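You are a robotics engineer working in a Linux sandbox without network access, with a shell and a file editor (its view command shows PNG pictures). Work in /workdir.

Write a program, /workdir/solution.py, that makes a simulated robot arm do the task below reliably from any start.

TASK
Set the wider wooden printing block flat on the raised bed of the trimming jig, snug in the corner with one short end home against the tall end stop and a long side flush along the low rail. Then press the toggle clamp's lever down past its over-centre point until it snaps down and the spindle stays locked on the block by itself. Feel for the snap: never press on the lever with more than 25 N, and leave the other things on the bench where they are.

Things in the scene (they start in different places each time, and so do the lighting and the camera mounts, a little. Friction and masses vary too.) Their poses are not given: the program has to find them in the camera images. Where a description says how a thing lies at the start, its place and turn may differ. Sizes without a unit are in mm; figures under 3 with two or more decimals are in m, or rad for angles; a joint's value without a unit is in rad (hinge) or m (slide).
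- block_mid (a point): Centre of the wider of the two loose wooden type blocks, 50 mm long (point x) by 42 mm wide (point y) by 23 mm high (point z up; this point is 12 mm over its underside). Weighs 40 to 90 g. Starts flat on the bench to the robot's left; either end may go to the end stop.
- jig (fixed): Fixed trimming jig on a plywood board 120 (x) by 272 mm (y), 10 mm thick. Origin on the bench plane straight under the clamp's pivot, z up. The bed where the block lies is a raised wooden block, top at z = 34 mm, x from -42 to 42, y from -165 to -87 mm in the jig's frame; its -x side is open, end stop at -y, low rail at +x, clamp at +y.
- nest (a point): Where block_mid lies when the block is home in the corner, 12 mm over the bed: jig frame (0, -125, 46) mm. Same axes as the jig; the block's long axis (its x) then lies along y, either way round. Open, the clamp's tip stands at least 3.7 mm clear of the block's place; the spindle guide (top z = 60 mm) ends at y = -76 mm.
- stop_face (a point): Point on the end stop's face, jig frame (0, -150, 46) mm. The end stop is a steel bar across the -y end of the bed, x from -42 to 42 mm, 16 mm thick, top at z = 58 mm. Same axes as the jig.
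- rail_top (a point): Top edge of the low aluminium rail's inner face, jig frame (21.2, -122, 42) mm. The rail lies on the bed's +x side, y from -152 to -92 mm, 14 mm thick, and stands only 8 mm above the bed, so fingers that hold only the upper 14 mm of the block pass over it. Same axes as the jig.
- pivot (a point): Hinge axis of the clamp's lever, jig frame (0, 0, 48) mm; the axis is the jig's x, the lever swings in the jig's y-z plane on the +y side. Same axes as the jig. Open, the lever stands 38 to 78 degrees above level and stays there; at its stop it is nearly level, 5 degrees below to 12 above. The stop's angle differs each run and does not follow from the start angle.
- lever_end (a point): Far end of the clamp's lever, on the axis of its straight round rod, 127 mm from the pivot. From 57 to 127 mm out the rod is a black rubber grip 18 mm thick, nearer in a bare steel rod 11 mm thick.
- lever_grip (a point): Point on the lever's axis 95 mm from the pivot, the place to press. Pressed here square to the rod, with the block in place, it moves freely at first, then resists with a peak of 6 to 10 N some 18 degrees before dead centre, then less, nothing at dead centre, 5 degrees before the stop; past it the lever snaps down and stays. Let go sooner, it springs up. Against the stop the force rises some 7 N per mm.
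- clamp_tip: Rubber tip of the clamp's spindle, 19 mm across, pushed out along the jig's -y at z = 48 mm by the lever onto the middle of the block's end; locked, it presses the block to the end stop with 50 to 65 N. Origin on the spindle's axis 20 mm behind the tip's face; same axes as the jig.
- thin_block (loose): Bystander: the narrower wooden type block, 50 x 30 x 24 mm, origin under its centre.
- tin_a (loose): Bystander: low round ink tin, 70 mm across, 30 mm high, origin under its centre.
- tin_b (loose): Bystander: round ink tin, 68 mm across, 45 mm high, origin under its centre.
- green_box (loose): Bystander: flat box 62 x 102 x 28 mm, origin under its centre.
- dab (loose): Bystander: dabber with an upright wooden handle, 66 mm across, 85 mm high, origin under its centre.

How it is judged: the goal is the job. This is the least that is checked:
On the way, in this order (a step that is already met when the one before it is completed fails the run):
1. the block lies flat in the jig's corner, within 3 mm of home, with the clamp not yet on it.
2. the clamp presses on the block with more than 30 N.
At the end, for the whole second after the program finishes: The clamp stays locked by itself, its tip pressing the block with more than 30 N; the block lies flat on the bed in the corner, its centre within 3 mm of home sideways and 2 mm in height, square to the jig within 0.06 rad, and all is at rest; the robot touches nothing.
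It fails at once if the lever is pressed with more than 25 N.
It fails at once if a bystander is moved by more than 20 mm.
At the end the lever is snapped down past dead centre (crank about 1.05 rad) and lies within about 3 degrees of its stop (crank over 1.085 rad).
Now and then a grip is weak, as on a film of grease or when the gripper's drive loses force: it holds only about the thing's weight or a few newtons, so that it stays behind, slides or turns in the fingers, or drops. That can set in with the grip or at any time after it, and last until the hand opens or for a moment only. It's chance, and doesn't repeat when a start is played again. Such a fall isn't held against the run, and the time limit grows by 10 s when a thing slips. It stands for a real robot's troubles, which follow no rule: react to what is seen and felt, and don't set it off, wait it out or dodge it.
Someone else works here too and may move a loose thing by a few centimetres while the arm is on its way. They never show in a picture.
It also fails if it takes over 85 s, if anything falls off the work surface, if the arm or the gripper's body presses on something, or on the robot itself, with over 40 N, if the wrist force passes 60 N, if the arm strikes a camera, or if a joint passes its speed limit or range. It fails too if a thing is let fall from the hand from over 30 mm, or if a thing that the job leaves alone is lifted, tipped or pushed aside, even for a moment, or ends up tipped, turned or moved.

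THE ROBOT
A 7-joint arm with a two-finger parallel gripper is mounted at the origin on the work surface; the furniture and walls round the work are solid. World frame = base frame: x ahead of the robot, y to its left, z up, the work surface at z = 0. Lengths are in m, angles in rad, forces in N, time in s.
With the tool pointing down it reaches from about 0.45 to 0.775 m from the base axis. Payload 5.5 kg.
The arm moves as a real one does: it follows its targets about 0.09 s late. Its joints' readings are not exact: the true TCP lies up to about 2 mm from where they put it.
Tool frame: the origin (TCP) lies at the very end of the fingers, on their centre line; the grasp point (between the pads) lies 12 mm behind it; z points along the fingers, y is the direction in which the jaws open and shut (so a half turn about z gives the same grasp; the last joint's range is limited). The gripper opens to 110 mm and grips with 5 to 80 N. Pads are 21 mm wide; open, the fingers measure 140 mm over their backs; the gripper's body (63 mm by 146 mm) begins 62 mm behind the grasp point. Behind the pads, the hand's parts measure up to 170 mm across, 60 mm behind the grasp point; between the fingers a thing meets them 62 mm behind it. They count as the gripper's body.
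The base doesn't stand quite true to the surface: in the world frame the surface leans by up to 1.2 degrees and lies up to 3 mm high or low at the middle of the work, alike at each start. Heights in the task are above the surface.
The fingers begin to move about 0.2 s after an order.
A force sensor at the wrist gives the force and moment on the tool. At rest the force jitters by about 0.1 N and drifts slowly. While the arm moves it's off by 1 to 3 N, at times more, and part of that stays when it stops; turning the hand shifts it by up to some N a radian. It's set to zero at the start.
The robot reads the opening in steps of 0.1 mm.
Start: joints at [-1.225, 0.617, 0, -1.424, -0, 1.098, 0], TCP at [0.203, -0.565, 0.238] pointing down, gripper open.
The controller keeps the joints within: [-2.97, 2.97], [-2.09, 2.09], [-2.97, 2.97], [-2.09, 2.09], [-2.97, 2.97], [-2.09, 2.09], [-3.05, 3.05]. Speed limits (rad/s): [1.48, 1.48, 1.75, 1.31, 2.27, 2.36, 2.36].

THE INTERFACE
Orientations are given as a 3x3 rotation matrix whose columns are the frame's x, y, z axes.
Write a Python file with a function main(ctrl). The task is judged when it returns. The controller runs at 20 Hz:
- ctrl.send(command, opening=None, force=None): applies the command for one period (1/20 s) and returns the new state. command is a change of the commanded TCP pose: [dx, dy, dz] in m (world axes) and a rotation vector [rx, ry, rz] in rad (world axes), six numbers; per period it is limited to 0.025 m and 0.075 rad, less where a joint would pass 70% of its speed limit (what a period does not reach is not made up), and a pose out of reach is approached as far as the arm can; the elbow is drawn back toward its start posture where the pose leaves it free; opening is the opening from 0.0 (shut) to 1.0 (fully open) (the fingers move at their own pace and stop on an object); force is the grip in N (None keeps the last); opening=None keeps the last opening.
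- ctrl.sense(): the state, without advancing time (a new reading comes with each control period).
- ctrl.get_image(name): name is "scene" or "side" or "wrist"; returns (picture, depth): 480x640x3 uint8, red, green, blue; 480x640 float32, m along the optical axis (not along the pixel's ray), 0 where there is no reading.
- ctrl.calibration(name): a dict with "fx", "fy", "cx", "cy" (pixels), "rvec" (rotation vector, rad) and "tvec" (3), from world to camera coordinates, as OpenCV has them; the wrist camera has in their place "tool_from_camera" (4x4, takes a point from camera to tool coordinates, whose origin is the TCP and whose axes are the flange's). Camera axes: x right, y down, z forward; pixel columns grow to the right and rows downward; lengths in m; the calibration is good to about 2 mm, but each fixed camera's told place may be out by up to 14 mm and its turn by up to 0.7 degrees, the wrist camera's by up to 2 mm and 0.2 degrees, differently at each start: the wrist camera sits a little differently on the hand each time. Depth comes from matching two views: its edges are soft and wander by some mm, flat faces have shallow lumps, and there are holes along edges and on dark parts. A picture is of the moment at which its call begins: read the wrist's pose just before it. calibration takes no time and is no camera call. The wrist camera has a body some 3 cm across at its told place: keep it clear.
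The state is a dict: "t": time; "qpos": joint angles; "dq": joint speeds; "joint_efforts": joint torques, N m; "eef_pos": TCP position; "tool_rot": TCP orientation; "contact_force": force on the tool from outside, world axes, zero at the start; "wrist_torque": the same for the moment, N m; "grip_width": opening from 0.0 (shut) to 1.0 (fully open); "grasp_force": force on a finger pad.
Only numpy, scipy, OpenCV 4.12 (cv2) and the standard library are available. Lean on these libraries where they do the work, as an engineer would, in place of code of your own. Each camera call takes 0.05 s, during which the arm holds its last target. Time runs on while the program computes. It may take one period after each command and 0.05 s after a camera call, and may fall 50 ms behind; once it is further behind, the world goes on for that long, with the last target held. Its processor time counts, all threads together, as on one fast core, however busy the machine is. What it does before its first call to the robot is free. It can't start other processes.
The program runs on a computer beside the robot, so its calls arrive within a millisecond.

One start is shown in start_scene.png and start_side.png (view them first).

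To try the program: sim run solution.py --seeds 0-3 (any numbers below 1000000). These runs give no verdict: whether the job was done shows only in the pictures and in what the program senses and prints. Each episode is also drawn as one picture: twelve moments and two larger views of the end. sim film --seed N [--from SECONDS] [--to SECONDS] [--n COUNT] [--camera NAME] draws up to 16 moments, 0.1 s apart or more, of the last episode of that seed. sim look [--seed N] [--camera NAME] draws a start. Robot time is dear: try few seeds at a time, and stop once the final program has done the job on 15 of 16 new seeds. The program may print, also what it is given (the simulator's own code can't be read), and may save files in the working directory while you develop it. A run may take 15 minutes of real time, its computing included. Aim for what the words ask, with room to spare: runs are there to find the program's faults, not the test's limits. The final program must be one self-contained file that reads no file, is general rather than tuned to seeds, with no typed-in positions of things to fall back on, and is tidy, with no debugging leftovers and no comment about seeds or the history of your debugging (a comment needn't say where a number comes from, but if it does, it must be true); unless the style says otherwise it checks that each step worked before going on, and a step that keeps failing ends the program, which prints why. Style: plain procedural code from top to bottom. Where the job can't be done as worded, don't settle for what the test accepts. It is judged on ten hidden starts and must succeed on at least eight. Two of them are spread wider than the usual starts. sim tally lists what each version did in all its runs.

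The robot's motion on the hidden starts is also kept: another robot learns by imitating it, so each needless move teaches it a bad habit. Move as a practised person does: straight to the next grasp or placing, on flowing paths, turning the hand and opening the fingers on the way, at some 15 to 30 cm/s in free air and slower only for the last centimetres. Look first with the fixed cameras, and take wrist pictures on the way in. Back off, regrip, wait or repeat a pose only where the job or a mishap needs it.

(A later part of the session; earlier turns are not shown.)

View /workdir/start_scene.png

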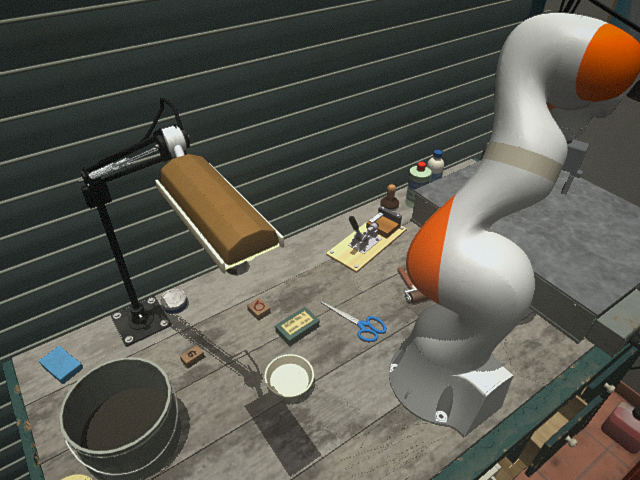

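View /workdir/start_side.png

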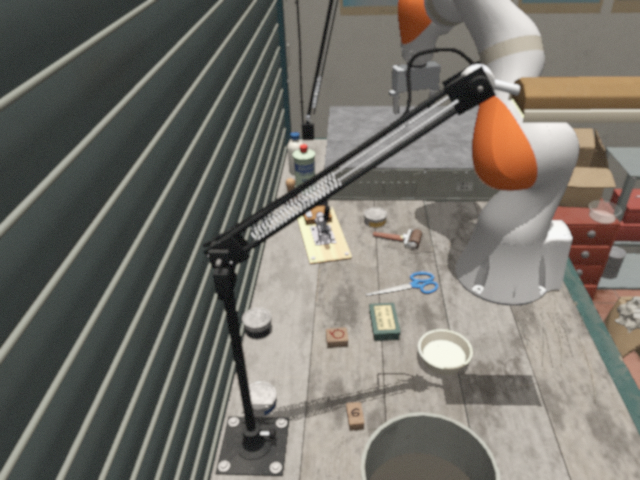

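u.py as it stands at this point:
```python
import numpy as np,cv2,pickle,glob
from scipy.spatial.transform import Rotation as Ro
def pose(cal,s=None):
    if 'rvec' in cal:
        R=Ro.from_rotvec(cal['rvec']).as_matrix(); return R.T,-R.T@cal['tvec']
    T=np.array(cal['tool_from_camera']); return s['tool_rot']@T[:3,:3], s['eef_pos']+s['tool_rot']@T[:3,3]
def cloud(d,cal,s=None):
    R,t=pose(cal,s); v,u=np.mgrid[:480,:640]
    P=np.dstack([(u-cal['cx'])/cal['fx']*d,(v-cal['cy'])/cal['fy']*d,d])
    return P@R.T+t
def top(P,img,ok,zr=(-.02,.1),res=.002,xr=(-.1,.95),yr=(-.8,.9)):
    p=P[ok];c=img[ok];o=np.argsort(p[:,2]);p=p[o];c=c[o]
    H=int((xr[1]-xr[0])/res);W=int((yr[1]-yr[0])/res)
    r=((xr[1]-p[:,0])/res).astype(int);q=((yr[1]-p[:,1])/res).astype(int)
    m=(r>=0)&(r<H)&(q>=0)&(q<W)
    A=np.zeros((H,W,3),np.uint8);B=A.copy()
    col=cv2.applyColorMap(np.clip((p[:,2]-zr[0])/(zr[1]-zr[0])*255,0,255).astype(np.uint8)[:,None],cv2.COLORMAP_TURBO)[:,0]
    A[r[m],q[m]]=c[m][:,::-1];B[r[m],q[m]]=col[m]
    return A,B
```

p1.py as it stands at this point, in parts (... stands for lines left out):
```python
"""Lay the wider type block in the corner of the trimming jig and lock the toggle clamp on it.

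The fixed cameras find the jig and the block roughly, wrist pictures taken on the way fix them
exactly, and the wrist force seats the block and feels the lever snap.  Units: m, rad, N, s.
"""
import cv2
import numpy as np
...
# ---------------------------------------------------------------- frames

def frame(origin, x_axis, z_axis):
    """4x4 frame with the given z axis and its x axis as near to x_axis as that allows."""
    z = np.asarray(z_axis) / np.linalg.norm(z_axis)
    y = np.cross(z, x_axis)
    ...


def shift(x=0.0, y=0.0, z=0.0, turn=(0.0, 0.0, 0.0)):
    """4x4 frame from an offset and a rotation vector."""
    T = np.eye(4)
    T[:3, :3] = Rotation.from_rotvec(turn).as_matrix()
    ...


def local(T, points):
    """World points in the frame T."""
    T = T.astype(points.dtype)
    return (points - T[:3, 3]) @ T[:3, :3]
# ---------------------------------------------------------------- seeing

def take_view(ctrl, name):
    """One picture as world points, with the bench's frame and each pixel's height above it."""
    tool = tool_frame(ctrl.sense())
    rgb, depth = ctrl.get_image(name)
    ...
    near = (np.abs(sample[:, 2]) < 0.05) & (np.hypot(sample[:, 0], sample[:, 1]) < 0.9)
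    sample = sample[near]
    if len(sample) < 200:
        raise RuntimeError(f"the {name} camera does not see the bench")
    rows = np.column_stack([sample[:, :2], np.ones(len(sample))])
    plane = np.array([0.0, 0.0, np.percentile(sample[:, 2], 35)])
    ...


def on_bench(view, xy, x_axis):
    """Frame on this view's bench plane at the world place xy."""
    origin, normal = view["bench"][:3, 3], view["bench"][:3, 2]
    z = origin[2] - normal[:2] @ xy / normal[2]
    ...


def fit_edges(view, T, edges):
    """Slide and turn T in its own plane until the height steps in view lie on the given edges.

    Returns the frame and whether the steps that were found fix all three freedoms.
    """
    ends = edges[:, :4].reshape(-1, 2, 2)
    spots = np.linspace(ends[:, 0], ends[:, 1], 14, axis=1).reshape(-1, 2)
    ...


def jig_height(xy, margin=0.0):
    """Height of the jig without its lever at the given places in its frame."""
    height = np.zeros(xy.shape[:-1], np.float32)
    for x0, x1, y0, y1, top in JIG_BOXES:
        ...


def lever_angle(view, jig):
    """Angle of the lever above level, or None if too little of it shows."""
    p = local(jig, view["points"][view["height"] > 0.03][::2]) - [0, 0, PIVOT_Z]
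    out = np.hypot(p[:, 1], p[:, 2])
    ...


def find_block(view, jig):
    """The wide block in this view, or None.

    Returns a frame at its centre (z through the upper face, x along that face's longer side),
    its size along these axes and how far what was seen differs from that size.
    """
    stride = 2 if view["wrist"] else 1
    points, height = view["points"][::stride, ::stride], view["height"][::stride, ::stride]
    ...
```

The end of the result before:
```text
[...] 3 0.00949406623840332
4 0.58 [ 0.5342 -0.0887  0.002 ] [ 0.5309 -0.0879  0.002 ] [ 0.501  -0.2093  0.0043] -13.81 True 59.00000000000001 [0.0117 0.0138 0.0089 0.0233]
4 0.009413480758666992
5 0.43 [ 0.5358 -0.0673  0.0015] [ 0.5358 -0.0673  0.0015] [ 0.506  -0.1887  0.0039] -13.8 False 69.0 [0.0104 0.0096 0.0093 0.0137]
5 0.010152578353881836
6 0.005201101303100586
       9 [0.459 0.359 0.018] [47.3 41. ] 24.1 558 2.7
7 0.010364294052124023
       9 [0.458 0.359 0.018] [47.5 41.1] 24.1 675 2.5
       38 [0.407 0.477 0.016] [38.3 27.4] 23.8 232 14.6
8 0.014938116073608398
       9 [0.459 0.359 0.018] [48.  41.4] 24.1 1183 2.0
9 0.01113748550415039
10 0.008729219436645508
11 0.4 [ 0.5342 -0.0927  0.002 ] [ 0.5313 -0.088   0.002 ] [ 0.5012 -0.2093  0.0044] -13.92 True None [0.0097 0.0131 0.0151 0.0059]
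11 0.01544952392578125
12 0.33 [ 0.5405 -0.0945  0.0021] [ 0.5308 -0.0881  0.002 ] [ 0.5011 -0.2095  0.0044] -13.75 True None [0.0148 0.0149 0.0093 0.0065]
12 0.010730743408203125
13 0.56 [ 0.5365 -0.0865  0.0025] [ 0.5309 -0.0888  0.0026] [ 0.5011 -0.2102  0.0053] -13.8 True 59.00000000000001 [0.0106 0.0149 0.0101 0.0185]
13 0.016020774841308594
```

```bash
cd /workdir; cat > t3.py <<'E'
from u import *
np.set_printoptions(precision=3,suppress=True,linewidth=150)
for f in sorted(glob.glob('d/st*'))[:16:4]:
    o=pickle.load(open(f,'rb'))
    for n in('scene','side'):
        (im,d),cal=o[n];P=cloud(d,cal)
        ok=(cv2.dilate(d,np.ones((3,3)))-cv2.erode(d,np.ones((3,3)))<.02)&(d>0);p=P[ok]
        w=p[(p[:,0]>.64)&(abs(p[:,1])<.4)&(p[:,2]>.08)&(p[:,2]<.4)]
        print(n,'wall',np.percentile(w[:,0],[2,50,98]))
        l=p[(p[:,1]>.38)&(p[:,1]<.62)&(p[:,2]>.3)&(p[:,0]<.66)]
        if n=='scene':
          for x in np.arange(0,.65,.08):
            q=l[abs(l[:,0]-x)<.02]
            if len(q)>5:print('   ',round(x,2),np.percentile(q[:,1],[2,98]),np.percentile(q[:,2],[2,98]))
E
python3 t3.py
```

```text
scene wall [0.697 0.703 0.709]
    0.0 [0.448 0.516] [0.643 0.675]
    0.08 [0.456 0.517] [0.646 0.675]
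    0.16 [0.456 0.517] [0.645 0.674]
    0.24 [0.455 0.489] [0.653 0.687]
    0.32 [0.469 0.491] [0.612 0.671]
    0.4 [0.501 0.51 ] [0.576 0.597]
    0.48 [0.521 0.543] [0.506 0.546]
    0.56 [0.526 0.564] [0.306 0.47 ]
side wall [0.696 0.699 0.702]
scene wall [0.687 0.694 0.701]
    0.0 [0.445 0.513] [0.652 0.682]
    0.08 [0.452 0.514] [0.653 0.681]
    0.16 [0.454 0.514] [0.652 0.68 ]
    0.24 [0.451 0.486] [0.66  0.692]
    0.32 [0.472 0.492] [0.592 0.667]
    0.4 [0.5   0.517] [0.557 0.596]
    0.48 [0.519 0.542] [0.507 0.545]
    0.56 [0.526 0.564] [0.307 0.476]
side wall [0.697 0.703 0.707]
scene wall [0.705 0.711 0.717]
    0.0 [0.44  0.505] [0.648 0.679]
    0.08 [0.449 0.509] [0.651 0.68 ]
    0.16 [0.448 0.509] [0.652 0.681]
    0.24 [0.446 0.48 ] [0.662 0.693]
    0.32 [0.474 0.482] [0.605 0.658]
    0.4 [0.491 0.498] [0.561 0.607]
    0.48 [0.509 0.53 ] [0.52  0.554]
    0.56 [0.523 0.545] [0.447 0.501]
side wall [0.69  0.694 0.697]
scene wall [0.685 0.691 0.697]
    0.0 [0.444 0.512] [0.649 0.68 ]
    0.08 [0.452 0.513] [0.651 0.68 ]
    0.16 [0.452 0.512] [0.652 0.68 ]
    0.24 [0.448 0.483] [0.659 0.693]
    0.32 [0.479 0.487] [0.602 0.651]
    0.4 [0.496 0.511] [0.551 0.597]
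    0.48 [0.513 0.538] [0.506 0.548]
    0.56 [0.519 0.557] [0.306 0.476]
side wall [0.69  0.695 0.699]
```

```bash
cd /workdir; cat > solution.py <<'E'
"""Lay the wider type block in the corner of the trimming jig and lock the toggle clamp on it.

The fixed cameras find the jig and the block roughly, wrist pictures taken on the way fix them
exactly, and the wrist force seats the block and feels the lever snap.  Units: m, rad, N, s.
"""
import cv2
import numpy as np
from scipy.interpolate import CubicHermiteSpline, PchipInterpolator, interp1d
from scipy.optimize import least_squares
from scipy.spatial.transform import Rotation

cv2.setNumThreads(1)

# The block, and the jig in its own frame.
BLOCK = np.array([0.050, 0.042, 0.023])
BED_Z, STOP_Y, RAIL_X, NEST_Y = 0.034, -0.150, 0.0212, -0.125
PIVOT_Z, PRESS_RADIUS, LEVER_LENGTH, GRIP_RADIUS = 0.048, 0.095, 0.127, 0.009
JIG_BOXES = 1e-3 * np.array([            # x from, x to, y from, y to, top
    [-60, 60, -178, 94, 10],             # board
    [-42, 42, -165, -87, 34],            # bed
    [21, 35, -152, -92, 42],             # rail
    [-42, 42, -166, -150, 58],           # end stop
    [-12, 12, -88, -45, 60],             # spindle and guide
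    [-20, 20, -30, 15, 62]])             # bearing of the lever
JIG_EDGES = 1e-3 * np.array([            # from x, y, to x, y (top face on the left), top, foot
    [-42, -90, -42, -147, 34, 10], [42, -147, 42, -90, 34, 10],
    [-15, -87, -39, -87, 34, 10], [39, -87, 15, -87, 34, 10],
    [18, -150, -39, -150, 58, 34], [-39, -166, 39, -166, 58, 10],
    [21.2, -95, 21.2, -147, 42, 34], [35.2, -147, 35.2, -95, 42, 34],
    [-60, 75, -60, -160, 10, 0], [60, -160, 60, 75, 10, 0],
    [-42, -178, 42, -178, 10, 0], [42, 94, -42, 94, 10, 0]])

# The robot.
PERIOD = 0.05
FULL_OPENING, PAD_HALF, FINGER_THICKNESS = 0.110, 0.0105, 0.015
HAND_BOXES = 1e-3 * np.array([           # tool frame: lowest x, y, z, highest x, y, z
    [-32, -75, -170, 32, 75, -72],       # body
    [-101, -25, -160, 0, 25, -122],      # camera
    [-70, -70, -370, 70, 70, -170]])     # wrist
NEAREST_REACH = 0.45
WRIST_RANGE = 2.7                        # of the last joint, with room to its limit
GRIP_DEPTH, GRIP_FORCE = 0.0115, 30.0    # the fingers hold only the block's upper half
FAST, MEDIUM, SLOW = 0.26, 0.12, 0.04
TURN_RATE, ACCELERATION = 1.0, 0.6
TRIES = 4


# ---------------------------------------------------------------- frames

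def frame(origin, x_axis, z_axis):
    """4x4 frame with the given z axis and its x axis as near to x_axis as that allows."""
    z = np.asarray(z_axis) / np.linalg.norm(z_axis)
    y = np.cross(z, x_axis)
    y /= np.linalg.norm(y)
    return np.vstack([np.column_stack([np.cross(y, z), y, z, origin]), [0, 0, 0, 1]])


def shift(x=0.0, y=0.0, z=0.0, turn=(0.0, 0.0, 0.0)):
    """4x4 frame from an offset and a rotation vector."""
    T = np.eye(4)
    T[:3, :3] = Rotation.from_rotvec(turn).as_matrix()
    T[:3, 3] = x, y, z
    return T


def local(T, points):
    """World points in the frame T."""
    T = T.astype(points.dtype)
    return (points - T[:3, 3]) @ T[:3, :3]


def yaw_of(T):
    return np.arctan2(T[1, 0], T[0, 0])


def tool_frame(state):
    return frame(state["eef_pos"], state["tool_rot"][:, 0], state["tool_rot"][:, 2])


DOWN = shift(turn=(np.pi, 0, 0))                       # hand pointing down, same x axis
ALONG_JIG = shift(turn=(0, 0, np.pi / 2))              # x axis along the jig's y


def pose_of(T):
    """Tool frame as x, y, z, two angles of lean, and a yaw that the last joint can reach."""
    axis = np.cross([0, 0, -1], T[:3, 2])
    lean = axis / np.sinc(np.arccos(np.clip(-T[2, 2], -1, 1)) / np.pi)
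    bearing = np.arctan2(T[1, 3], T[0, 3])
    yaw = bearing + (yaw_of(shift(turn=-lean) @ T) - bearing) % (2 * np.pi)
    return np.r_[T[:3, 3], lean[:2], yaw]


def rotation_of(pose):
    """Tool orientation of one pose or of a row of poses."""
    lean = Rotation.from_rotvec(pose[..., 3:] * [1, 1, 0])
    return lean * Rotation.from_rotvec(pose[..., 3:] * [0, 0, 1]) * Rotation.from_matrix(DOWN[:3, :3])


def last_joint(pose):
    """Angle of the last joint with the hand pointing down."""
    return np.arctan2(pose[1], pose[0]) + np.pi - pose[5]


def raised(pose, height):
    return pose + [0, 0, height, 0, 0, 0]


# ---------------------------------------------------------------- seeing

def take_view(ctrl, name):
    """One picture as world points, with the bench's frame and each pixel's height above it."""
    tool = tool_frame(ctrl.sense())
    rgb, depth = ctrl.get_image(name)
    cal = ctrl.calibration(name)
    if name == "wrist":
        camera = tool @ np.asarray(cal["tool_from_camera"])
    else:
        camera = np.linalg.inv(shift(*np.ravel(cal["tvec"]), turn=np.ravel(cal["rvec"])))
    smooth = cv2.morphologyEx(depth, cv2.MORPH_GRADIENT, np.ones((3, 3))) < 0.02 * depth
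    depth = np.where(depth > 0, depth, np.float32(np.nan))
    u = ((np.arange(depth.shape[1]) - cal["cx"]) / cal["fx"]).astype(np.float32)
    v = ((np.arange(depth.shape[0]) - cal["cy"]) / cal["fy"]).astype(np.float32)
    points = cv2.transform(cv2.merge([depth * u, depth * v[:, None], depth]), camera[:3])

    sample = points[::8, ::8].reshape(-1, 3)
    near = (np.abs(sample[:, 2]) < 0.05) & (np.hypot(sample[:, 0], sample[:, 1]) < 0.9)
    sample = sample[near]
    if len(sample) < 200:
        raise RuntimeError(f"the {name} camera does not see the bench")
    rows = np.column_stack([sample[:, :2], np.ones(len(sample))])
    plane = np.array([0.0, 0.0, np.percentile(sample[:, 2], 30)])
    for tolerance in (0.012, 0.007, 0.004, 0.003, 0.003):
        flat = np.abs(sample[:, 2] - rows @ plane) < tolerance
        plane = np.linalg.lstsq(rows[flat], sample[flat, 2], rcond=None)[0]
    bench = frame([0, 0, plane[2]], [1, 0, 0], [-plane[0], -plane[1], 1])
    return {"rgb": rgb, "white": np.median(rgb[::8, ::8].reshape(-1, 3)[near][flat], axis=0),
            "points": points, "smooth": smooth, "bench": bench,
            "height": cv2.transform(points, np.linalg.inv(bench)[2:3]),
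            "camera": camera, "cal": cal, "tool": tool, "wrist": name == "wrist"}


def on_bench(view, xy, x_axis):
    """Frame on this view's bench plane at the world place xy."""
    origin, normal = view["bench"][:3, 3], view["bench"][:3, 2]
    return frame([xy[0], xy[1], origin[2] - normal[:2] @ xy / normal[2]], x_axis, normal)


def fit_edges(view, T, edges):
    """Slide and turn T in its own plane until the height steps in view lie on the given edges.

    Returns the frame and whether the steps that were found fix it in both directions.
    """
    ends = edges[:, :4].reshape(-1, 2, 2)
    spots = np.linspace(ends[:, 0], ends[:, 1], 14, axis=1).reshape(-1, 2)
    along = ends[:, 1] - ends[:, 0]
    out = np.repeat(along[:, ::-1] * [1, -1] / np.linalg.norm(along, axis=1)[:, None], 14, axis=0)
    top, foot = np.repeat(edges[:, 4], 14), np.repeat(edges[:, 5], 14)
    middle, index, cal = (top + foot) / 2, np.arange(len(spots)), view["cal"]
    rows = np.column_stack([out, spots[:, 0] * out[:, 1] - spots[:, 1] * out[:, 0]])
    height = cv2.transform(view["points"], np.linalg.inv(T)[2:3])
    for reach in (0.010, 0.006, 0.004, 0.004):
        # A wall that faces the camera is crossed at half height, a hidden one at its top edge.
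        facing = np.sum((local(T, view["camera"][:3, 3])[:2] - spots) * out, axis=1) > 0
        across = np.linspace(-reach, reach, 33)
        probes = np.dstack([spots[:, None] + across[:, None] * out[:, None],
                            np.repeat(np.where(facing, middle, top)[:, None], 33, axis=1)])
        rays = local(np.linalg.inv(T) @ view["camera"], probes)
        pixels = rays[..., :2] / rays[..., 2:] * [cal["fx"], cal["fy"]] + [cal["cx"], cal["cy"]]
        drop = cv2.remap(height, pixels.astype(np.float32), None, cv2.INTER_LINEAR,
                         borderValue=np.nan) - middle[:, None]
        first = np.argmax(drop < 0, axis=1)
        last = np.where((drop >= 0) & (np.arange(33) < first[:, None]), np.arange(33), 0).max(axis=1)
        highest = np.nan_to_num(drop, nan=-1).max(axis=1) + middle
        good = (first > 0) & (first - last < 7) & (drop[index, last] >= 0)
        good &= np.abs(highest - top) < 0.004
        high, low = drop[index, last][good], drop[index, first][good]
        error = across[last[good]] + (across[first[good]] - across[last[good]]) * high / (high - low)
        weight = np.ones(len(error))
        for _ in range(4):
            normal = (rows[good].T * weight) @ rows[good] + np.diag([0.1, 0.1, 1e-5])
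            move = np.linalg.solve(normal, rows[good].T @ (weight * error))
            weight = 1 / (1 + ((error - rows[good] @ move) / 0.001) ** 2)
        T = T @ shift(move[0], move[1], turn=(0, 0, move[2]))
    return T, min(normal[0, 0], normal[1, 1]) > 4 and weight.mean() > 0.6


def jig_height(xy, margin=0.0):
    """Height of the jig without its lever at the given places in its frame."""
    height = np.zeros(xy.shape[:-1], np.float32)
    for x0, x1, y0, y1, top in JIG_BOXES:
        height[(np.abs(xy[..., 0] - (x0 + x1) / 2) < (x1 - x0) / 2 + margin)
               & (np.abs(xy[..., 1] - (y0 + y1) / 2) < (y1 - y0) / 2 + margin)] = top
    return height


def match_jig(view, centre, span, yaws, cell):
    """Best match of the jig's heights to the bench seen from above: a score up to 1 and its frame.

    The nest is sought within span of centre.
    """
    size = int(2 * (span + 0.3) / cell)
    corner = np.asarray(centre) - span - 0.3
    stride = 3 if view["wrist"] else 2
    height = view["height"][::stride, ::stride]
    seen = height < 0.07
    cells = np.round((view["points"][::stride, ::stride, :2][seen] - corner) / cell).astype(int)
    inside = np.all((cells >= 0) & (cells < size), axis=1)
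    chart = np.full((size, size), np.nan, np.float32)
    chart[tuple(cells[inside].T)] = height[seen][inside]

    # Try the nest on every cell that is as high as the bed.
    places = np.argwhere(np.abs(chart - BED_Z) < 0.006)
    places = places[np.all(np.abs(places * cell + corner - centre) < span, axis=1)]
    if len(places) == 0:
        return 0.0, None
    spots = np.mgrid[-0.072:0.073:0.012, -0.19:0.11:0.0105].reshape(2, -1).T
    model = jig_height(spots)
    weight = np.where(model > 0.02, 2, 1).astype(np.float32)
    best = (-1.0, None, None)
    for yaw in yaws:
        offsets = np.round((spots - [0, NEST_Y]) @ shift(turn=(0, 0, yaw))[:2, :2].T / cell).astype(int)
        miss = np.abs(chart.ravel()[(places @ [size, 1])[:, None] + offsets @ [size, 1]] - model)
        scores = np.fmax(1 - miss / np.float32(0.008), 0) @ weight / weight.sum()
        if scores.max() > best[0]:
            best = scores.max(), yaw, places[scores.argmax()] * cell + corner
    score, yaw, xy = best
    return score, on_bench(view, xy, [np.cos(yaw), np.sin(yaw), 0]) @ shift(y=-NEST_Y)


def lever_angle(view, jig):
    """Angle of the lever above level, or None if too little of it shows."""
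    p = local(jig, view["points"][::2, ::2][view["height"][::2, ::2] > 0.03]) - [0, 0, PIVOT_Z]
    out = np.hypot(p[:, 1], p[:, 2])
    keep = (np.abs(p[:, 0]) < 0.010) & (p[:, 1] > -0.005) & (out > 0.03) & (out < 0.12)
    thin = 1 + np.count_nonzero(keep) // 600
    p, out = p[keep][::thin], out[keep][::thin]
    angles = np.radians(np.arange(-12, 90, 0.5))[:, None]
    above = p[:, 2] * np.cos(angles) - p[:, 1] * np.sin(angles)
    miss = np.hypot(above, p[:, 0]) - np.where(out > 0.057, GRIP_RADIUS, 0.0055)
    votes = np.sum(np.exp(-(miss / 0.0015) ** 2) * (above > -0.003), axis=1)
    return angles[votes.argmax(), 0] if votes.max() > 50 else None


def find_block(view, jig):
    """The wide block in this view, or None.

    Gives a frame at its centre (z through the upper face, x along that face's longer side),
    its size along these axes, and the misfit between that size and what was seen.
    """
    stride = 2 if view["wrist"] else 1
    points, height = view["points"][::stride, ::stride], view["height"][::stride, ::stride]
    red, green, blue = cv2.split(view["rgb"][::stride, ::stride] / view["white"].astype(np.float32))
    wood = (height > 0.012) & (height < 0.095) & (red > 1.2 * blue) & (red > 1.1 * green)
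    wood[wood] = height[wood] > jig_height(local(jig, points[wood])[:, :2], 0.001) + 0.008
    wood = cv2.morphologyEx(wood.astype(np.uint8), cv2.MORPH_CLOSE, np.ones((3, 3)))
    _, labels, stats, _ = cv2.connectedComponentsWithStats(wood)
    up, best = view["bench"][:3, 2], None
    for label in np.flatnonzero(stats[1:, cv2.CC_STAT_AREA] > 60) + 1:
        blob = (labels == label) & np.isfinite(height)
        cloud, level = points[blob].astype(float), np.percentile(height[blob], 75)
        face = cloud[np.abs(height[blob] - level) < 0.005]
        if len(face) < 30:
            continue
        T = frame(face.mean(axis=0), [1, 0, 0], up)
        if view["wrist"]:
            for band in (0.003, 0.002, 0.002, 0.002):
                T = frame(face.mean(axis=0), [1, 0, 0], np.linalg.eigh(np.cov(face.T))[1][:, 0])
                face = cloud[np.abs(local(T, cloud)[:, 2]) < band]
            lean = T[:3, 2] @ up
            T = frame(T[:3, 3], [1, 0, 0], up if abs(lean) > np.cos(0.06) else T[:3, 2] * np.sign(lean))
        eye = local(T, view["camera"][:3, 3])
        rays = local(T, face) - eye
        flat = (eye - rays * eye[2] / rays[:, 2:])[:, :2]
        middle, _, degrees = cv2.minAreaRect(flat.astype(np.float32))
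        sides = np.sqrt(12) * np.std(flat @ shift(turn=(0, 0, np.radians(degrees)))[:2, :2], axis=0)
        T = T @ shift(*middle, turn=(0, 0, np.radians(degrees + 90 * (sides[1] > sides[0]))))
        for size in (BLOCK, BLOCK[[0, 2, 1]], BLOCK[[1, 2, 0]]):
            misfit = np.abs(np.sort(sides)[::-1] - size[:2]).max() + max(0, size[2] - level - 0.003)
            misfit += max(0, level - size[2] - 0.012 - jig_height(local(jig, T[None, :3, 3])[:, :2], 0.03)[0])
            if misfit < (best["misfit"] if best else 0.006 if view["wrist"] else 0.009):
                best = {"frame": T @ shift(z=-size[2] / 2), "size": size, "misfit": misfit}
    if best and view["wrist"]:
        corners = best["size"][:2] / 2 * [[-1, -1], [1, -1], [1, 1], [-1, 1]]
        ahead = np.roll(corners, -1, axis=0)
        top = np.full(4, best["size"][2] / 2)
        edges = np.column_stack([0.9 * corners + 0.1 * ahead, 0.1 * corners + 0.9 * ahead, top, top - 0.018])
        fitted, fixed = fit_edges(view, best["frame"], edges)
        if fixed:
            best["frame"] = fitted
    return best


def block_in_hand(view):
    """The held block's frame in the tool frame, from its top and its near end, or None."""
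    p = local(view["tool"], view["points"][::2, ::2][view["smooth"][::2, ::2]])
    p = p[(np.abs(p[:, 0]) < 0.05) & (np.abs(p[:, 1]) < 0.014) & (np.abs(p[:, 2]) < 0.03)][:, [0, 2]]
    if len(p) < 150:
        return None
    p = p[::1 + len(p) // 400].astype(float)

    def off_surface(guess):
        c, s = np.cos(guess[2]), np.sin(guess[2])
        beyond = np.abs((p - guess[:2]) @ [[c, s], [-s, c]]) - BLOCK[[0, 2]] / 2
        return beyond.max(axis=1)

    start = [np.percentile(p[:, 0], 5) + BLOCK[0] / 2, np.percentile(p[:, 1], 25) + BLOCK[2] / 2, 0]
    fit = least_squares(off_surface, start, loss="soft_l1", f_scale=0.0005, x_scale=[1, 1, 40], max_nfev=15)
    print("  hand", len(p), (fit.x * 1e3).round(1), np.percentile(np.abs(fit.fun), 80))  #DBG
    if np.percentile(np.abs(fit.fun), 80) > 0.0015:
        return None
    return shift(fit.x[0], 0, fit.x[1], turn=(0, fit.x[2], 0)) @ DOWN


# ---------------------------------------------------------------- keeping clear

def thinned(points, cell):
    keys = np.floor(points / cell).astype(np.int64) @ [1, 10 ** 4, 10 ** 8]
    return points[np.unique(keys, return_index=True)[1]].astype(float)


def tall_things(view, jig):
    """Points on the wall, the lamp and whatever else stands high, but not on robot or lever."""
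    p = view["points"][view["smooth"] & (view["height"] > 0.1) & (view["height"] < 0.7)]
    p = thinned(p[np.hypot(p[:, 0], p[:, 1]) < 1.0], 0.02)
    hand = view["tool"][:2, 3]
    share = np.clip(p[:, :2] @ hand / (hand @ hand), 0, 1)
    robot = np.linalg.norm(p[:, :2] - share[:, None] * hand, axis=1) < 0.25
    lever = np.all(np.abs(local(jig, p) - [0, 0.06, 0.12]) < [0.06, 0.11, 0.11], axis=1)
    return p[~robot & ~lever]


def low_things(view, block):
    """Points on what stands round the block in a wrist view."""
    p = view["points"][::3, ::3][view["smooth"][::3, ::3] & (view["height"][::3, ::3] > 0.006)]
    p = thinned(p, 0.004)
    hand = np.all(np.abs(local(view["tool"], p) + [0, 0, 0.06]) < [0.025, 0.09, 0.075], axis=1)
    itself = np.all(np.abs(local(block["frame"], p)) < block["size"] / 2 + 0.003, axis=1)
    return p[~hand & ~itself]


def lever_points(scene):
    """Points on the skin of the lever's grip."""
    out, around = np.meshgrid(np.linspace(0.05, LEVER_LENGTH + 0.007, 8), np.arange(4) * np.pi / 2)
    p = np.stack([GRIP_RADIUS * np.cos(around), out, GRIP_RADIUS * np.sin(around)], axis=-1)
    T = scene["jig"] @ shift(z=PIVOT_Z, turn=(scene["lever"], 0, 0))
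    return p.reshape(-1, 3) @ T[:3, :3].T + T[:3, 3]


def clearance(poses, opening, points, holding=False):
    """Least distance, up to 30 mm, between the points and the hand in each of the poses."""
    inner, outer = opening / 2, opening / 2 + FINGER_THICKNESS
    boxes = [*HAND_BOXES, [-PAD_HALF, inner, -0.072, PAD_HALF, outer, 0],
             [-PAD_HALF, -outer, -0.072, PAD_HALF, -inner, 0]]
    if holding:
        boxes.append([-0.03, -0.03, -0.012, 0.03, 0.03, 0.018])
    poses = np.atleast_2d(poses)
    near = np.all((points > poses[:, :3].min(axis=0) - [0.14, 0.14, 0.05])
                  & (points < poses[:, :3].max(axis=0) + [0.14, 0.14, 0.4]), axis=1)
    p = ((points[near] - poses[:, None, :3]) @ rotation_of(poses).as_matrix()).astype(np.float32)
    least = np.full(len(poses), 0.03)
    for box in np.array(boxes, np.float32):
        gap = np.maximum(np.maximum(box[:3] - p, p - box[3:]), 0)
        least = np.minimum(least, np.sqrt(np.einsum("ijk,ijk->ij", gap, gap).min(axis=1, initial=1)))
    return least


def choose_grasp(arm, scene, block):
    """The grasp with room round it that needs the least turning.

    A block that lies flat is taken by its long sides, ready for the jig.  Where there is no room
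    for that, it is taken by its ends, to be laid down again.
    """
    things = np.vstack([scene["low"], scene["tall"], lever_points(scene)])
    flat = block["size"][2] == BLOCK[2]
    best = None
    for axis in (1, 0) if flat else (0,):
        for spare, slide in ((0.024, 0), (0.014, 0), (0.009, 0), (0.012, 0.009), (0.012, -0.009)):
            for turn in np.array([0, np.pi]) + (1 - axis) * np.pi / 2:
                T = (block["frame"] @ shift(turn=(0, 0, turn))
                     @ shift(slide, 0, block["size"][2] / 2 - GRIP_DEPTH) @ DOWN)
                pose, opening = pose_of(T), block["size"][axis] + spare
                if abs(last_joint(pose)) > WRIST_RANGE:
                    continue
                room = clearance(pose, opening, things)[0]
                merit = min(room, spare / 2) - 0.002 * abs(pose[5] - arm["pose"][5]) - 0.1 * abs(slide)
                if room > 0.003 and (best is None or merit > best["merit"]):
                    best = {"pose": pose, "opening": opening, "width": block["size"][axis], "merit": merit,
                            "held": np.linalg.inv(T) @ block["frame"], "ready": flat and axis == 1}
            if best and best["merit"] > 0.006:
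                break
        if best:
            return best
    raise RuntimeError("there is no room for the fingers round the block")


# ---------------------------------------------------------------- moving

def step(arm, pose):
    """Send the hand to the pose for one period."""
    change = pose - arm["pose"]
    share = min(1.0, 0.024 / max(np.linalg.norm(change[:3]), 1e-9),
                0.073 / max(np.linalg.norm(change[3:]), 1e-9))
    pose = arm["pose"] + share * change
    turn = (rotation_of(pose) * rotation_of(arm["pose"]).inv()).as_rotvec()
    arm["state"] = arm["ctrl"].send(np.r_[share * change[:3], turn],
                                    opening=arm["opening"] / FULL_OPENING, force=GRIP_FORCE)
    arm["pose"] = pose
    LOG.append((pose, arm["state"]))  #DBG
    return arm["state"]


def settle(arm, periods):
    """Hold still, then take the place that was reached as the commanded one."""
    for _ in range(periods):
        step(arm, arm["pose"])
    arm["velocity"], arm["lead"] = np.zeros(6), 0.0
    reached = pose_of(tool_frame(arm["state"]))
    if np.linalg.norm(reached[:3] - arm["pose"][:3]) > 0.002 or abs(reached[5] - arm["pose"][5]) > 0.01:
        print("  resync", reached - arm["pose"])  #DBG
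        arm["pose"] = reached


def plan(arm, poses, speeds, end_speed=0.0):
    """A smooth path from the present motion through the poses, with a top speed for each leg."""
    poses = np.vstack([arm["pose"], poses])
    metric = np.array([1, 1, 1, 0.1, 0.1, 0.1])
    knots = np.r_[0, np.cumsum(np.linalg.norm(np.diff(poses, axis=0) * metric, axis=1) + 1e-6)]
    tangents = PchipInterpolator(knots, poses)(knots, 1)
    tangents[-1] = (poses[-1] - poses[-2]) / (knots[-1] - knots[-2])
    pace = np.linalg.norm(arm["velocity"] * metric)
    if pace > 0.02:
        tangents[0] = arm["velocity"] / pace
    curve = CubicHermiteSpline(knots, poses, tangents)

    u = np.linspace(0, knots[-1], 12 + int(knots[-1] / 0.004))
    slope, bend = curve(u, 1), curve(u, 2)
    stretch = np.linalg.norm(slope * metric, axis=1) + 1e-6
    leg = np.minimum(np.searchsorted(knots, u, side="right") - 1, len(speeds) - 1)
    rate = np.min([np.asarray(speeds)[leg] / (np.linalg.norm(slope[:, :3], axis=1) + 1e-6),
                   TURN_RATE / (np.linalg.norm(slope[:, 3:], axis=1) + 1e-6),
                   np.sqrt(2 * ACCELERATION / (np.linalg.norm(bend * metric, axis=1) + 1e-6))], axis=0)
    speed, length = rate * stretch, np.diff(u) * (stretch[1:] + stretch[:-1]) / 2
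    speed[0], speed[-1] = pace, end_speed
    for i in range(len(u) - 2, 0, -1):
        speed[i] = min(speed[i], np.sqrt(speed[i + 1] ** 2 + 2 * ACCELERATION * length[i]))
    for i in range(1, len(u)):
        speed[i] = min(speed[i], np.sqrt(speed[i - 1] ** 2 + 2 * ACCELERATION * length[i - 1]))
    times = np.r_[0, np.cumsum(2 * length / (speed[1:] + speed[:-1]))]
    return {"poses": curve(u), "arrivals": np.interp(knots[1:], u, times), "clock": -arm["lead"],
            "at": interp1d(times, curve(u), axis=0, bounds_error=False, fill_value=(poses[0], poses[-1]))}


def clearest(paths, opening, things, holding=False):
    """The first of the paths that stays well clear of the things, or else the clearest."""
    best = (-1.0, None)
    for path in paths:
        room = clearance(path["poses"][::4], opening, things, holding)
        if room.min() >= min(0.018, room[0] - 0.002, room[-1] - 0.002):
            return path
        best = max(best, (room.min(), path), key=lambda pair: pair[0])
    print("  tight path", best[0])  #DBG
    return best[1]


def follow(arm, path, until=np.inf, stop=None):
    """Move along the path up to a time on it.  False if stop(state) broke the move off."""
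    while path["clock"] < min(until, path["arrivals"][-1]):
        path["clock"] += PERIOD
        state = step(arm, path["at"](path["clock"]))
        arm["velocity"] = (path["at"](path["clock"] + 0.01) - path["at"](path["clock"] - 0.01)) / 0.02
        arm["lead"] = 0.0
        if stop is not None and stop(state):
            return False
    return True


def glance(arm, path):
    """A wrist picture in passing.  The steps before and after make up for the period it takes."""
    path["clock"] += 1.5 * PERIOD
    step(arm, path["at"](path["clock"]))
    arm["velocity"] = (path["at"](path["clock"] + 0.01) - path["at"](path["clock"] - 0.01)) / 0.02
    arm["lead"] = -0.5 * PERIOD
    path["clock"] -= arm["lead"]
    view = take_view(arm["ctrl"], "wrist")
    VIEWS.append((arm["state"], view))  #DBG
    return view


def opening_of(state):
    return state["grip_width"] * FULL_OPENING


def bump_guard(arm, limit):
    """A stop test for follow(): the wrist force has changed by more than the limit from now."""
    before = np.array(arm["state"]["contact_force"])
    return lambda state: np.linalg.norm(state["contact_force"] - before) > limit


def feel_along(arm, axes, forces, travel):
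    """Creep along each axis (rows) until it pushes back with its force, or for its travel."""
    zero, moved = np.array(arm["state"]["contact_force"]), np.zeros(len(axes))
    for _ in range(50):
        felt = axes @ (zero - arm["state"]["contact_force"])
        print("   feel", (moved * 1e3).round(2), felt.round(1))  #DBG
        if np.all((felt > 0.8 * forces) | (moved > travel - 1e-5)):
            break
        move = np.minimum(np.clip((forces - felt) / forces, -0.5, 1) * 0.0003, travel - moved)
        moved += move
        step(arm, arm["pose"] + np.r_[move @ axes, 0, 0, 0])
    return felt > 0.8 * forces


def let_go(arm, opening):
    arm["opening"] = opening
    for _ in range(20):
        if opening_of(step(arm, arm["pose"])) > opening - 0.004:
            return
    raise RuntimeError("the fingers do not open")


# ---------------------------------------------------------------- the steps of the job

def survey(ctrl):
    """Rough places of the jig, the block and the tall things, from the fixed cameras."""
    for _ in range(TRIES):
        views = [take_view(ctrl, name) for name in ("scene", "side")]
        score, jig = max((match_jig(view, [0, 0], 0.8, np.radians(np.arange(0, 360, 8)), 0.01)
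                          for view in views), key=lambda match: match[0])
        blocks = [block for block in (find_block(view, jig) for view in views)
                  if block and block["size"] is BLOCK] if score > 0.25 else []
        if blocks:
            return {"jig": jig, "block": min(blocks, key=lambda block: block["misfit"]),
                    "tall": np.vstack([tall_things(view, jig) for view in views]), "low": np.zeros((0, 3))}
    raise RuntimeError("the fixed cameras do not show both the jig and the wide block")


def pass_over_jig(arm, scene):
    """Set off for the block by way of the jig, and measure the jig and its lever in passing."""
    scene["lever"] = np.radians(60)
    goal = raised(choose_grasp(arm, scene, scene["block"])["pose"], 0.17)
    over = (scene["jig"] @ [0, -0.05, 0.23, 1])[:3]
    reach = np.hypot(*over[:2])
    over[:2] *= np.clip(reach, NEAREST_REACH + 0.02, NEAREST_REACH + 0.07) / reach
    bearings = [np.arctan2(p[1], p[0]) for p in (arm["pose"], over, goal)]
    share = np.clip((bearings[1] - bearings[0]) / (bearings[2] - bearings[0]), 0, 1)
    over = np.r_[over, 0, 0, arm["pose"][5] + share * (goal[5] - arm["pose"][5])]
    halfway = (arm["pose"] + over) / 2
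    halfway[:2] *= max(1, (NEAREST_REACH + 0.04) / np.hypot(*halfway[:2]))
    goal[2] = over[2]
    path = plan(arm, [halfway, over, goal], [FAST] * 3)
    follow(arm, path, until=path["arrivals"][1] - 0.2)
    for _ in range(TRIES):
        view = glance(arm, path)
        score, jig = match_jig(view, (scene["jig"] @ [0, NEST_Y, 0, 1])[:2], 0.06,
                               yaw_of(scene["jig"]) + np.radians(np.arange(-15, 16, 3)), 0.005)
        if score > 0.3:
            jig, fixed = fit_edges(view, jig, JIG_EDGES)
            lever = lever_angle(view, jig)
            print("jig", score, jig[:3, 3], scene["jig"][:3, 3], np.degrees(yaw_of(jig)), fixed, lever and np.degrees(lever))  #DBG
            if fixed and lever is not None:
                scene.update(jig=jig, lever=lever)
                return
        follow(arm, path, until=path["clock"] + PERIOD)
    raise RuntimeError("the wrist camera cannot make out the jig and its lever")


def pick_up(arm, scene):
    """Come down on the block, looking on the way, and grip it.  Gives the grasp, or None."""
    things = np.vstack([scene["tall"], lever_points(scene)])
    grasp, seen = choose_grasp(arm, scene, scene["block"]), False
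    for _ in range(25):
        pose = grasp["pose"]
        above, aside = arm["pose"][2] - pose[2], np.linalg.norm((arm["pose"] - pose)[[0, 1, 5]] * [1, 1, 0.04])
        if above < 0.06 and aside < 0.005:
            break
        hovers = [rise for rise in (0.04, 0.08, 0.12, 0.16, 0.2) if aside > 0.01 or rise < above - 0.01]
        path = clearest((plan(arm, [raised(pose, rise), pose], [FAST, MEDIUM if rise < 0.05 else FAST])
                         for rise in hovers), grasp["opening"], things)
        arm["opening"] = grasp["opening"] if seen else arm["opening"]
        last_look = np.interp(0.045, [0.04, 0.05], [path["arrivals"][0], path["arrivals"][0] - 0.08])
        follow(arm, path, until=max(0.1, last_look - 0.1) if last_look < 0.75 else 0.5)
        view = glance(arm, path)
        block = find_block(view, scene["jig"])
        print(" look", round(arm["state"]["t"], 2), arm["pose"].round(3), block and ((block["frame"][:3, 3] * 1e3).round(1), round(np.degrees(yaw_of(block["frame"])) % 180, 1), block["size"], round(block["misfit"], 4)))  #DBG
        seen = block is not None
        if seen:
            scene["block"], scene["low"] = block, low_things(view, block)
            grasp = choose_grasp(arm, scene, block)
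    if not seen:
        return None
    print("grasp", grasp["pose"].round(3), grasp["opening"], grasp["merit"], grasp["ready"])  #DBG
    arm["opening"] = grasp["opening"]
    pose = grasp["pose"]
    path = plan(arm, [raised(pose, 0.5 * (arm["pose"][2] - pose[2])), pose], [MEDIUM, 2 * SLOW])
    guard = bump_guard(arm, 9.0)
    if not follow(arm, path, until=path["arrivals"][1] - 0.1, stop=guard):
        return None
    arm["opening"] = 0.0
    follow(arm, path)
    for _ in range(25):
        state = step(arm, arm["pose"])
        if state["grasp_force"] > 0.6 * GRIP_FORCE or (state["grasp_force"] > 0.3 and abs(opening_of(state) - grasp.get("was", 1)) < 0.0002):
            break
        grasp["was"] = opening_of(state)
    settle(arm, 1)
    print("gripped", arm["state"]["t"], opening_of(arm["state"]), arm["state"]["grasp_force"])  #DBG
    return grasp if abs(opening_of(arm["state"]) - grasp["width"]) < 0.003 else None


def carry_to_nest(arm, scene, grasp):
    """Carry the block to just over its place on the bed.  False if it is lost on the way."""
    def lost(state):
        return abs(opening_of(state) - BLOCK[1]) > 0.004

    def hand_for(x, y, above_bed):
        return pose_of(scene["jig"] @ shift(x, y, BED_Z + above_bed + BLOCK[2] / 2) @ ALONG_JIG @ np.linalg.inv(held))

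    held = grasp["held"] @ shift(turn=(0, 0, np.pi * (grasp["held"][0, 0] < 0)))
    y = NEST_Y + np.interp(scene["lever"], np.radians([38, 55]), [0.0018, 0.003])
    lever = lever_points(scene)
    top = local(scene["jig"], lever)[:, 2].max() - BED_Z
    ends = [hand_for(-0.025, y, 0.04), hand_for(-0.003, y, 0.008)]
    routes = []
    for x, height in ((-0.1, max(top - 0.06, 0.04)), (-0.07, max(top - 0.06, 0.045)), (0, top + 0.025)):
        passing = [hand_for(x, local(scene["jig"], lever)[:, 1].max() + 0.03, height), hand_for(x, -0.025, height)]
        if x == 0 or min(np.hypot(*pose[:2]) for pose in passing) > NEAREST_REACH - 0.01:
            routes += [[raised(arm["pose"], rise), *passing, *ends] for rise in (0.035, passing[0][2] - arm["pose"][2])]
    path = clearest((plan(arm, route, [MEDIUM, FAST, FAST, FAST, MEDIUM]) for route in routes),
                    BLOCK[1], np.vstack([lever, scene["tall"]]), holding=True)
    if not follow(arm, path, until=path["arrivals"][3] - 0.2, stop=lost):
        return False
    view = glance(arm, path)
    held = block_in_hand(view)
    if held is None:
        return False
    jig, fixed = fit_edges(view, scene["jig"], JIG_EDGES)
    print("jig again", fixed, local(scene["jig"], (jig @ [0, NEST_Y, 0, 1])[:3]) - [0, NEST_Y, 0], yaw_of(jig) - yaw_of(scene["jig"]))  #DBG
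    if fixed:
        scene["jig"] = jig
    path = plan(arm, [hand_for(-0.008, y, 0.028), hand_for(-0.002, y, 0.01), hand_for(-0.0015, NEST_Y + 0.0015, 0.0012)], [MEDIUM, 2 * SLOW, SLOW])
    guard = bump_guard(arm, 8.0)
    return follow(arm, path, stop=lambda state: lost(state) or guard(state))


def seat_block(arm, scene):
    """Feel the block down onto the bed, then into the corner, and let go."""
    x, y, z = scene["jig"][:3, :3].T
    settle(arm, 3)
    feel_along(arm, np.array([-z]), np.array([2.0]), np.array([0.003]))
    feel_along(arm, np.array([x, -y]), np.array([4.0, 4.0]), np.array([0.004, 0.004]))
    let_go(arm, BLOCK[1] + 0.014)


def pressing_pose(scene, angle, lift=0.0):
    """Pose in which the shut fingers' front edge lies on the lever's grip at the given angle."""
    edge = shift(z=PIVOT_Z, turn=(angle, 0, 0)) @ [0, PRESS_RADIUS, GRIP_RADIUS + lift, 1]
    return pose_of(scene["jig"] @ shift(0, edge[1] - PAD_HALF, edge[2]) @ ALONG_JIG @ DOWN)


def do_job(ctrl):
    state = ctrl.sense()
    arm = {"ctrl": ctrl, "state": state, "pose": pose_of(tool_frame(state)), "velocity": np.zeros(6),
           "lead": 0.0, "opening": FULL_OPENING}
    scene = survey(ctrl)
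    pass_over_jig(arm, scene)
    grasp = pick_up(arm, scene)
    if not (grasp and grasp["ready"] and carry_to_nest(arm, scene, grasp)):
        raise RuntimeError("lost")
    seat_block(arm, scene)
    start = pressing_pose(scene, scene["lever"], 0.015)
    path = plan(arm, [raised(arm["pose"], 0.045), start, pressing_pose(scene, scene["lever"])], [MEDIUM, FAST, SLOW])
    follow(arm, path, until=path["arrivals"][0] - 0.1)
    view = glance(arm, path)
    block = find_block(view, scene["jig"])
    print("home", block and (local(scene["jig"], block["frame"][:3, 3]), yaw_of(block["frame"]) - yaw_of(scene["jig"]), block["misfit"]))
    arm["opening"] = 0.0
    follow(arm, path)
    settle(arm, 4)
    zero = arm["state"]["contact_force"].copy()
    angle = scene["lever"]
    was = 0
    while angle > np.radians(-9):
        angle -= (0.05 if angle > 0.7 else 0.03 if angle > 0.33 else 0.008) * PERIOD / PRESS_RADIUS
        s = step(arm, pressing_pose(scene, angle))
        f = (s["contact_force"] - zero) @ scene["jig"][:3, :3]
        print("   lever", round(np.degrees(angle), 1), f.round(1), round(f[2] * np.cos(angle) - f[1] * np.sin(angle), 1))
        if angle < 0.25 and f[2] < 1.5:
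            was = 1
        if f[2] > (5 if was else 15):
            break
    path = plan(arm, [raised(arm["pose"], 0.1)], [FAST])
    follow(arm, path)
    view = glance(arm, path)
    print("lever", np.degrees(lever_angle(view, scene["jig"])))


LOG, VIEWS = [], []  #DBG


def main(ctrl):
    try:
        do_job(ctrl)
    except RuntimeError as reason:
        print("Stopped:", reason)
    import pickle, time; pickle.dump((LOG, VIEWS), open(f"d/run{time.time():.2f}.pkl", "wb"))  #DBG
E
sim run solution.py --seeds 0
```

```text
seed 0: ran (21.03 s, 0.28 s of it while the program computed)
  peaks (forces smoothed over 0.04 s; joint_speed as a share of its limit): {'wrist_N': 22.1, 'joint_speed': 0.41}
  printed:
    jig 0.6442875 [ 0.53044107 -0.08772054  0.00217318] [ 0.52444967 -0.09985974 -0.0179568 ] -13.883226186398423 True 59.00000000000001
     look 2.91 [ 5.100e-01 -1.400e-02  2.000e-01 -1.000e-03  2.000e-03  2.794e+00] None
     look 3.51 [ 0.491  0.138  0.171 -0.004  0.007  3.005] None
     look 4.11 [ 0.461  0.283  0.121 -0.007  0.013  3.2  ] (array([458. , 359.7,   6.7]), np.float64(7.9), array([0.05 , 0.042, 0.023]), np.float64(0.0011))
     look 4.56 [ 0.458  0.359  0.051 -0.018  0.009  3.279] (array([458.2, 359.6,   6.7]), np.float64(8.5), array([0.05 , 0.042, 0.023]), np.float64(0.0016))
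    grasp [ 0.458  0.36   0.007 -0.018  0.008  3.289] 0.066 0.011978773473168941 True
    gripped 5.4083 0.041595927601809954 29.999376833438873
      hand 397 [ 0.1 -0.2  2.6] 0.0007091758028490624
    jig again True [ 5.73818884e-04 -8.51267335e-05  9.17327197e-19] 0.0018078330764231265
       feel [0.] [0.]
       feel [0.3] [0.2]
       feel [0.56] [6.4]
       feel [0. 0.] [0. 0.]
       feel [0.3 0.3] [1.9 0.9]
       feel [0.46 0.54] [1.7 1.4]
       feel [0.63 0.73] [1.4 2. ]
       feel [0.83 0.88] [1.3 1.9]
       feel [1.03 1.04] [1.4 1.8]
       feel [1.23 1.2 ] [1.1 1.6]
       feel [1.44 1.38] [1.1 1.6]
       feel [1.66 1.56] [1.4 1.9]
       feel [1.85 1.72] [1.7 3.3]
       feel [2.02 1.77] [3.7 4.8]
    home (array([ 1.20389372e-04, -1.25944155e-01,  4.65382577e-02]), np.float64(1.5731484939597074), np.float64(0.0019945473269014496))
       lever 57.5 [-0.2 -1.4  0.4] 1.4
       lever 56.0 [-0.1 -2.3  0.7] 2.3
       lever 54.5 [ 0.1 -1.7  1.1] 2.0
       lever 53.0 [ 0.3 -1.6  0.7] 1.7
       lever 51.5 [ 0.  -1.   0.9] 1.3
       lever 50.0 [-0.2 -0.6  0.5] 0.8
       lever 48.4 [ 0.2 -0.9  0.9] 1.3
       lever 46.9 [ 0.1 -1.2  0.8] 1.4
       lever 45.4 [-0.4 -0.8  0.6] 1.0
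       lever 43.9 [-0.  -1.   0.4] 1.0
       lever 42.4 [ 0.1 -0.8  0.7] 1.1
       lever 40.9 [-0.1 -0.6  0.5] 0.8
       lever 39.4 [-0.4 -0.5  1.2] 1.3
       lever 38.5 [-0.4  0.   0.3] 0.2
       lever 37.6 [-0.3 -0.4  0.3] 0.5
       lever 36.7 [-0.1 -0.6  0.4] 0.6
       lever 35.8 [-0.1 -0.9  0.6] 1.0
       lever 34.9 [-0.3 -0.8  0.6] 0.9
       lever 34.0 [ 0.1 -1.   1.2] 1.6
       lever 33.1 [-0.4 -1.6  2.1] 2.6
       lever 32.2 [-0.5 -1.7  2.7] 3.2
       lever 31.3 [-0.5 -2.1  3.5] 4.1
       lever 30.4 [-1.2 -2.5  4.5] 5.2
       lever 29.4 [-0.5 -2.5  5.1] 5.7
       lever 28.5 [-0.5 -2.   5.4] 5.7
       lever 27.6 [-0.4 -2.6  6.1] 6.6
       lever 26.7 [-0.5 -2.4  6.4] 6.8
       lever 25.8 [-0.2 -2.8  7. ] 7.5
       lever 24.9 [-0.4 -3.   7.1] 7.7
       lever 24.0 [-0.7 -2.6  7.9] 8.3
       lever 23.1 [-0.5 -2.8  8.1] 8.5
       lever 22.2 [-0.1 -2.8  8.5] 8.9
       lever 21.3 [-0.4 -2.6  8.6] 8.9
       lever 20.4 [-0.5 -2.2  9.5] 9.6
       lever 19.5 [-0.5 -2.2  8.9] 9.2
       lever 18.6 [-0.4 -2.   9.2] 9.4
       lever 18.4 [-0.6 -1.   8.5] 8.4
       lever 18.1 [-0.4 -0.8  8.6] 8.4
       lever 17.9 [-0.4 -0.9  8.6] 8.5
       lever 17.6 [-0.3 -0.6  8.9] 8.7
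       lever 17.4 [-0.5 -1.   8.4] 8.4
       lever 17.1 [-0.5 -1.1  8.3] 8.3
       lever 16.9 [-0.4 -0.9  8.5] 8.4
       lever 16.7 [-0.5 -1.   8.3] 8.2
       lever 16.4 [-0.5 -0.6  8.4] 8.3
       lever 16.2 [-0.5 -0.5  8.5] 8.3
       lever 15.9 [-0.7 -0.5  8.2] 8.0
       lever 15.7 [-0.5 -0.6  8.3] 8.2
       lever 15.5 [-0.4 -0.4  8.1] 7.9
       lever 15.2 [-0.5 -0.3  8. ] 7.8
       lever 15.0 [-0.2 -0.3  7.9] 7.7
       lever 14.7 [-0.3 -0.2  8.1] 7.9
       lever 14.5 [-0.3  0.3  8. ] 7.7
       lever 14.2 [-0.4  0.1  7.7] 7.4
       lever 14.0 [-0.3 -0.   7.6] 7.4
       lever 13.8 [-0.1  0.4  7.4] 7.1
       lever 13.5 [0.2 0.6 7.1] 6.7
       lever 13.3 [0.1 1.  7.5] 7.1
       lever 13.0 [0.2 1.1 7.2] 6.8
       lever 12.8 [-0.2  1.1  7.1] 6.7
       lever 12.6 [-0.2  1.3  6.8] 6.4
       lever 12.3 [-0.3  1.6  6.6] 6.1
       lever 12.1 [-0.3  1.7  6.6] 6.1
       lever 11.8 [-0.4  1.7  6.8] 6.3
       lever 11.6 [-0.   1.7  6.5] 6.0
       lever 11.4 [-0.2  1.8  6.4] 5.9
       lever 11.1 [-0.3  2.   6.2] 5.7
       lever 10.9 [-0.2  1.8  5.9] 5.4
       lever 10.6 [-0.2  2.   5.9] 5.4
       lever 10.4 [-0.2  1.9  5.9] 5.4
       lever 10.1 [-0.2  2.1  5.7] 5.3
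       lever 9.9 [-0.4  2.1  5.6] 5.1
       lever 9.7 [-0.2  2.3  5.4] 5.0
       lever 9.4 [-0.1  2.7  5.2] 4.7
       lever 9.2 [-0.2  2.5  4.9] 4.4
       lever 8.9 [-0.   2.8  4.7] 4.2
       lever 8.7 [-0.2  2.8  4.7] 4.2
       lever 8.5 [-0.3  2.9  4.5] 4.0
       lever 8.2 [-0.3  2.8  4.2] 3.7
       lever 8.0 [-0.2  2.6  3.9] 3.5
       lever 7.7 [0.1 2.3 3.7] 3.4
       lever 7.5 [0.3 2.2 3.5] 3.2
       lever 7.3 [0.  1.7 3.1] 2.9
       lever 7.0 [0.2 1.5 3.1] 2.9
       lever 6.8 [0.2 1.7 3.1] 2.8
       lever 6.5 [0.  1.8 3.1] 2.9
       lever 6.3 [-0.1  1.6  2.6] 2.5
       lever 6.0 [0.1 1.3 2. ] 1.9
       lever 5.8 [0. 1. 2.] 1.9
       lever 5.6 [-0.2  0.9  1.5] 1.4
       lever 5.3 [-0.   0.5  1.3] 1.3
       lever 5.1 [0.1 0.4 1. ] 0.9
       lever 4.8 [-0.   0.2  0.7] 0.7
       lever 4.6 [ 0.1 -0.2  0.3] 0.3
       lever 4.4 [-0.2 -0.2 -0.1] -0.1
       lever 4.1 [-0.2 -0.1 -0.2] -0.2
       lever 3.9 [-0.5 -0.4 -0.2] -0.2
       lever 3.6 [-0.6 -0.6 -0.3] -0.3
       lever 3.4 [-0.5 -0.4 -0.3] -0.3
       lever 3.2 [-0.3 -0.4 -0.1] -0.1
       lever 2.9 [-0.3 -0.  -0.2] -0.2
       lever 2.7 [-0.3 -0.1 -0.2] -0.2
       lever 2.4 [-0.4 -0.1  0.2] 0.2
       lever 2.2 [-0.3 -0.2 -0. ] -0.0
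       lever 1.9 [-0.1 -0.3  0. ] 0.1
       lever 1.7 [-0.1 -0.2  0. ] 0.0
       lever 1.5 [-0.1 -0.3 -0. ] -0.0
       lever 1.2 [-0.3 -0.4 -0.2] -0.2
       lever 1.0 [-0.2 -0.5 -0. ] -0.0
       lever 0.7 [-0.  -0.5  0.1] 0.2
       lever 0.5 [-0.1 -0.5  0.3] 0.3
       lever 0.3 [-0.1 -0.5  0.2] 0.2
       lever 0.0 [-0.1 -0.5  0.2] 0.2
       lever -0.2 [-0.1 -0.4  0.1] 0.1
       lever -0.5 [-0.4 -0.5  0.5] 0.5
       lever -0.7 [-0.5 -1.2  5.8] 5.8
    lever 1.0
seed 0 drawn, picture: /workdir/pics/film_18_0.png
1 run
```

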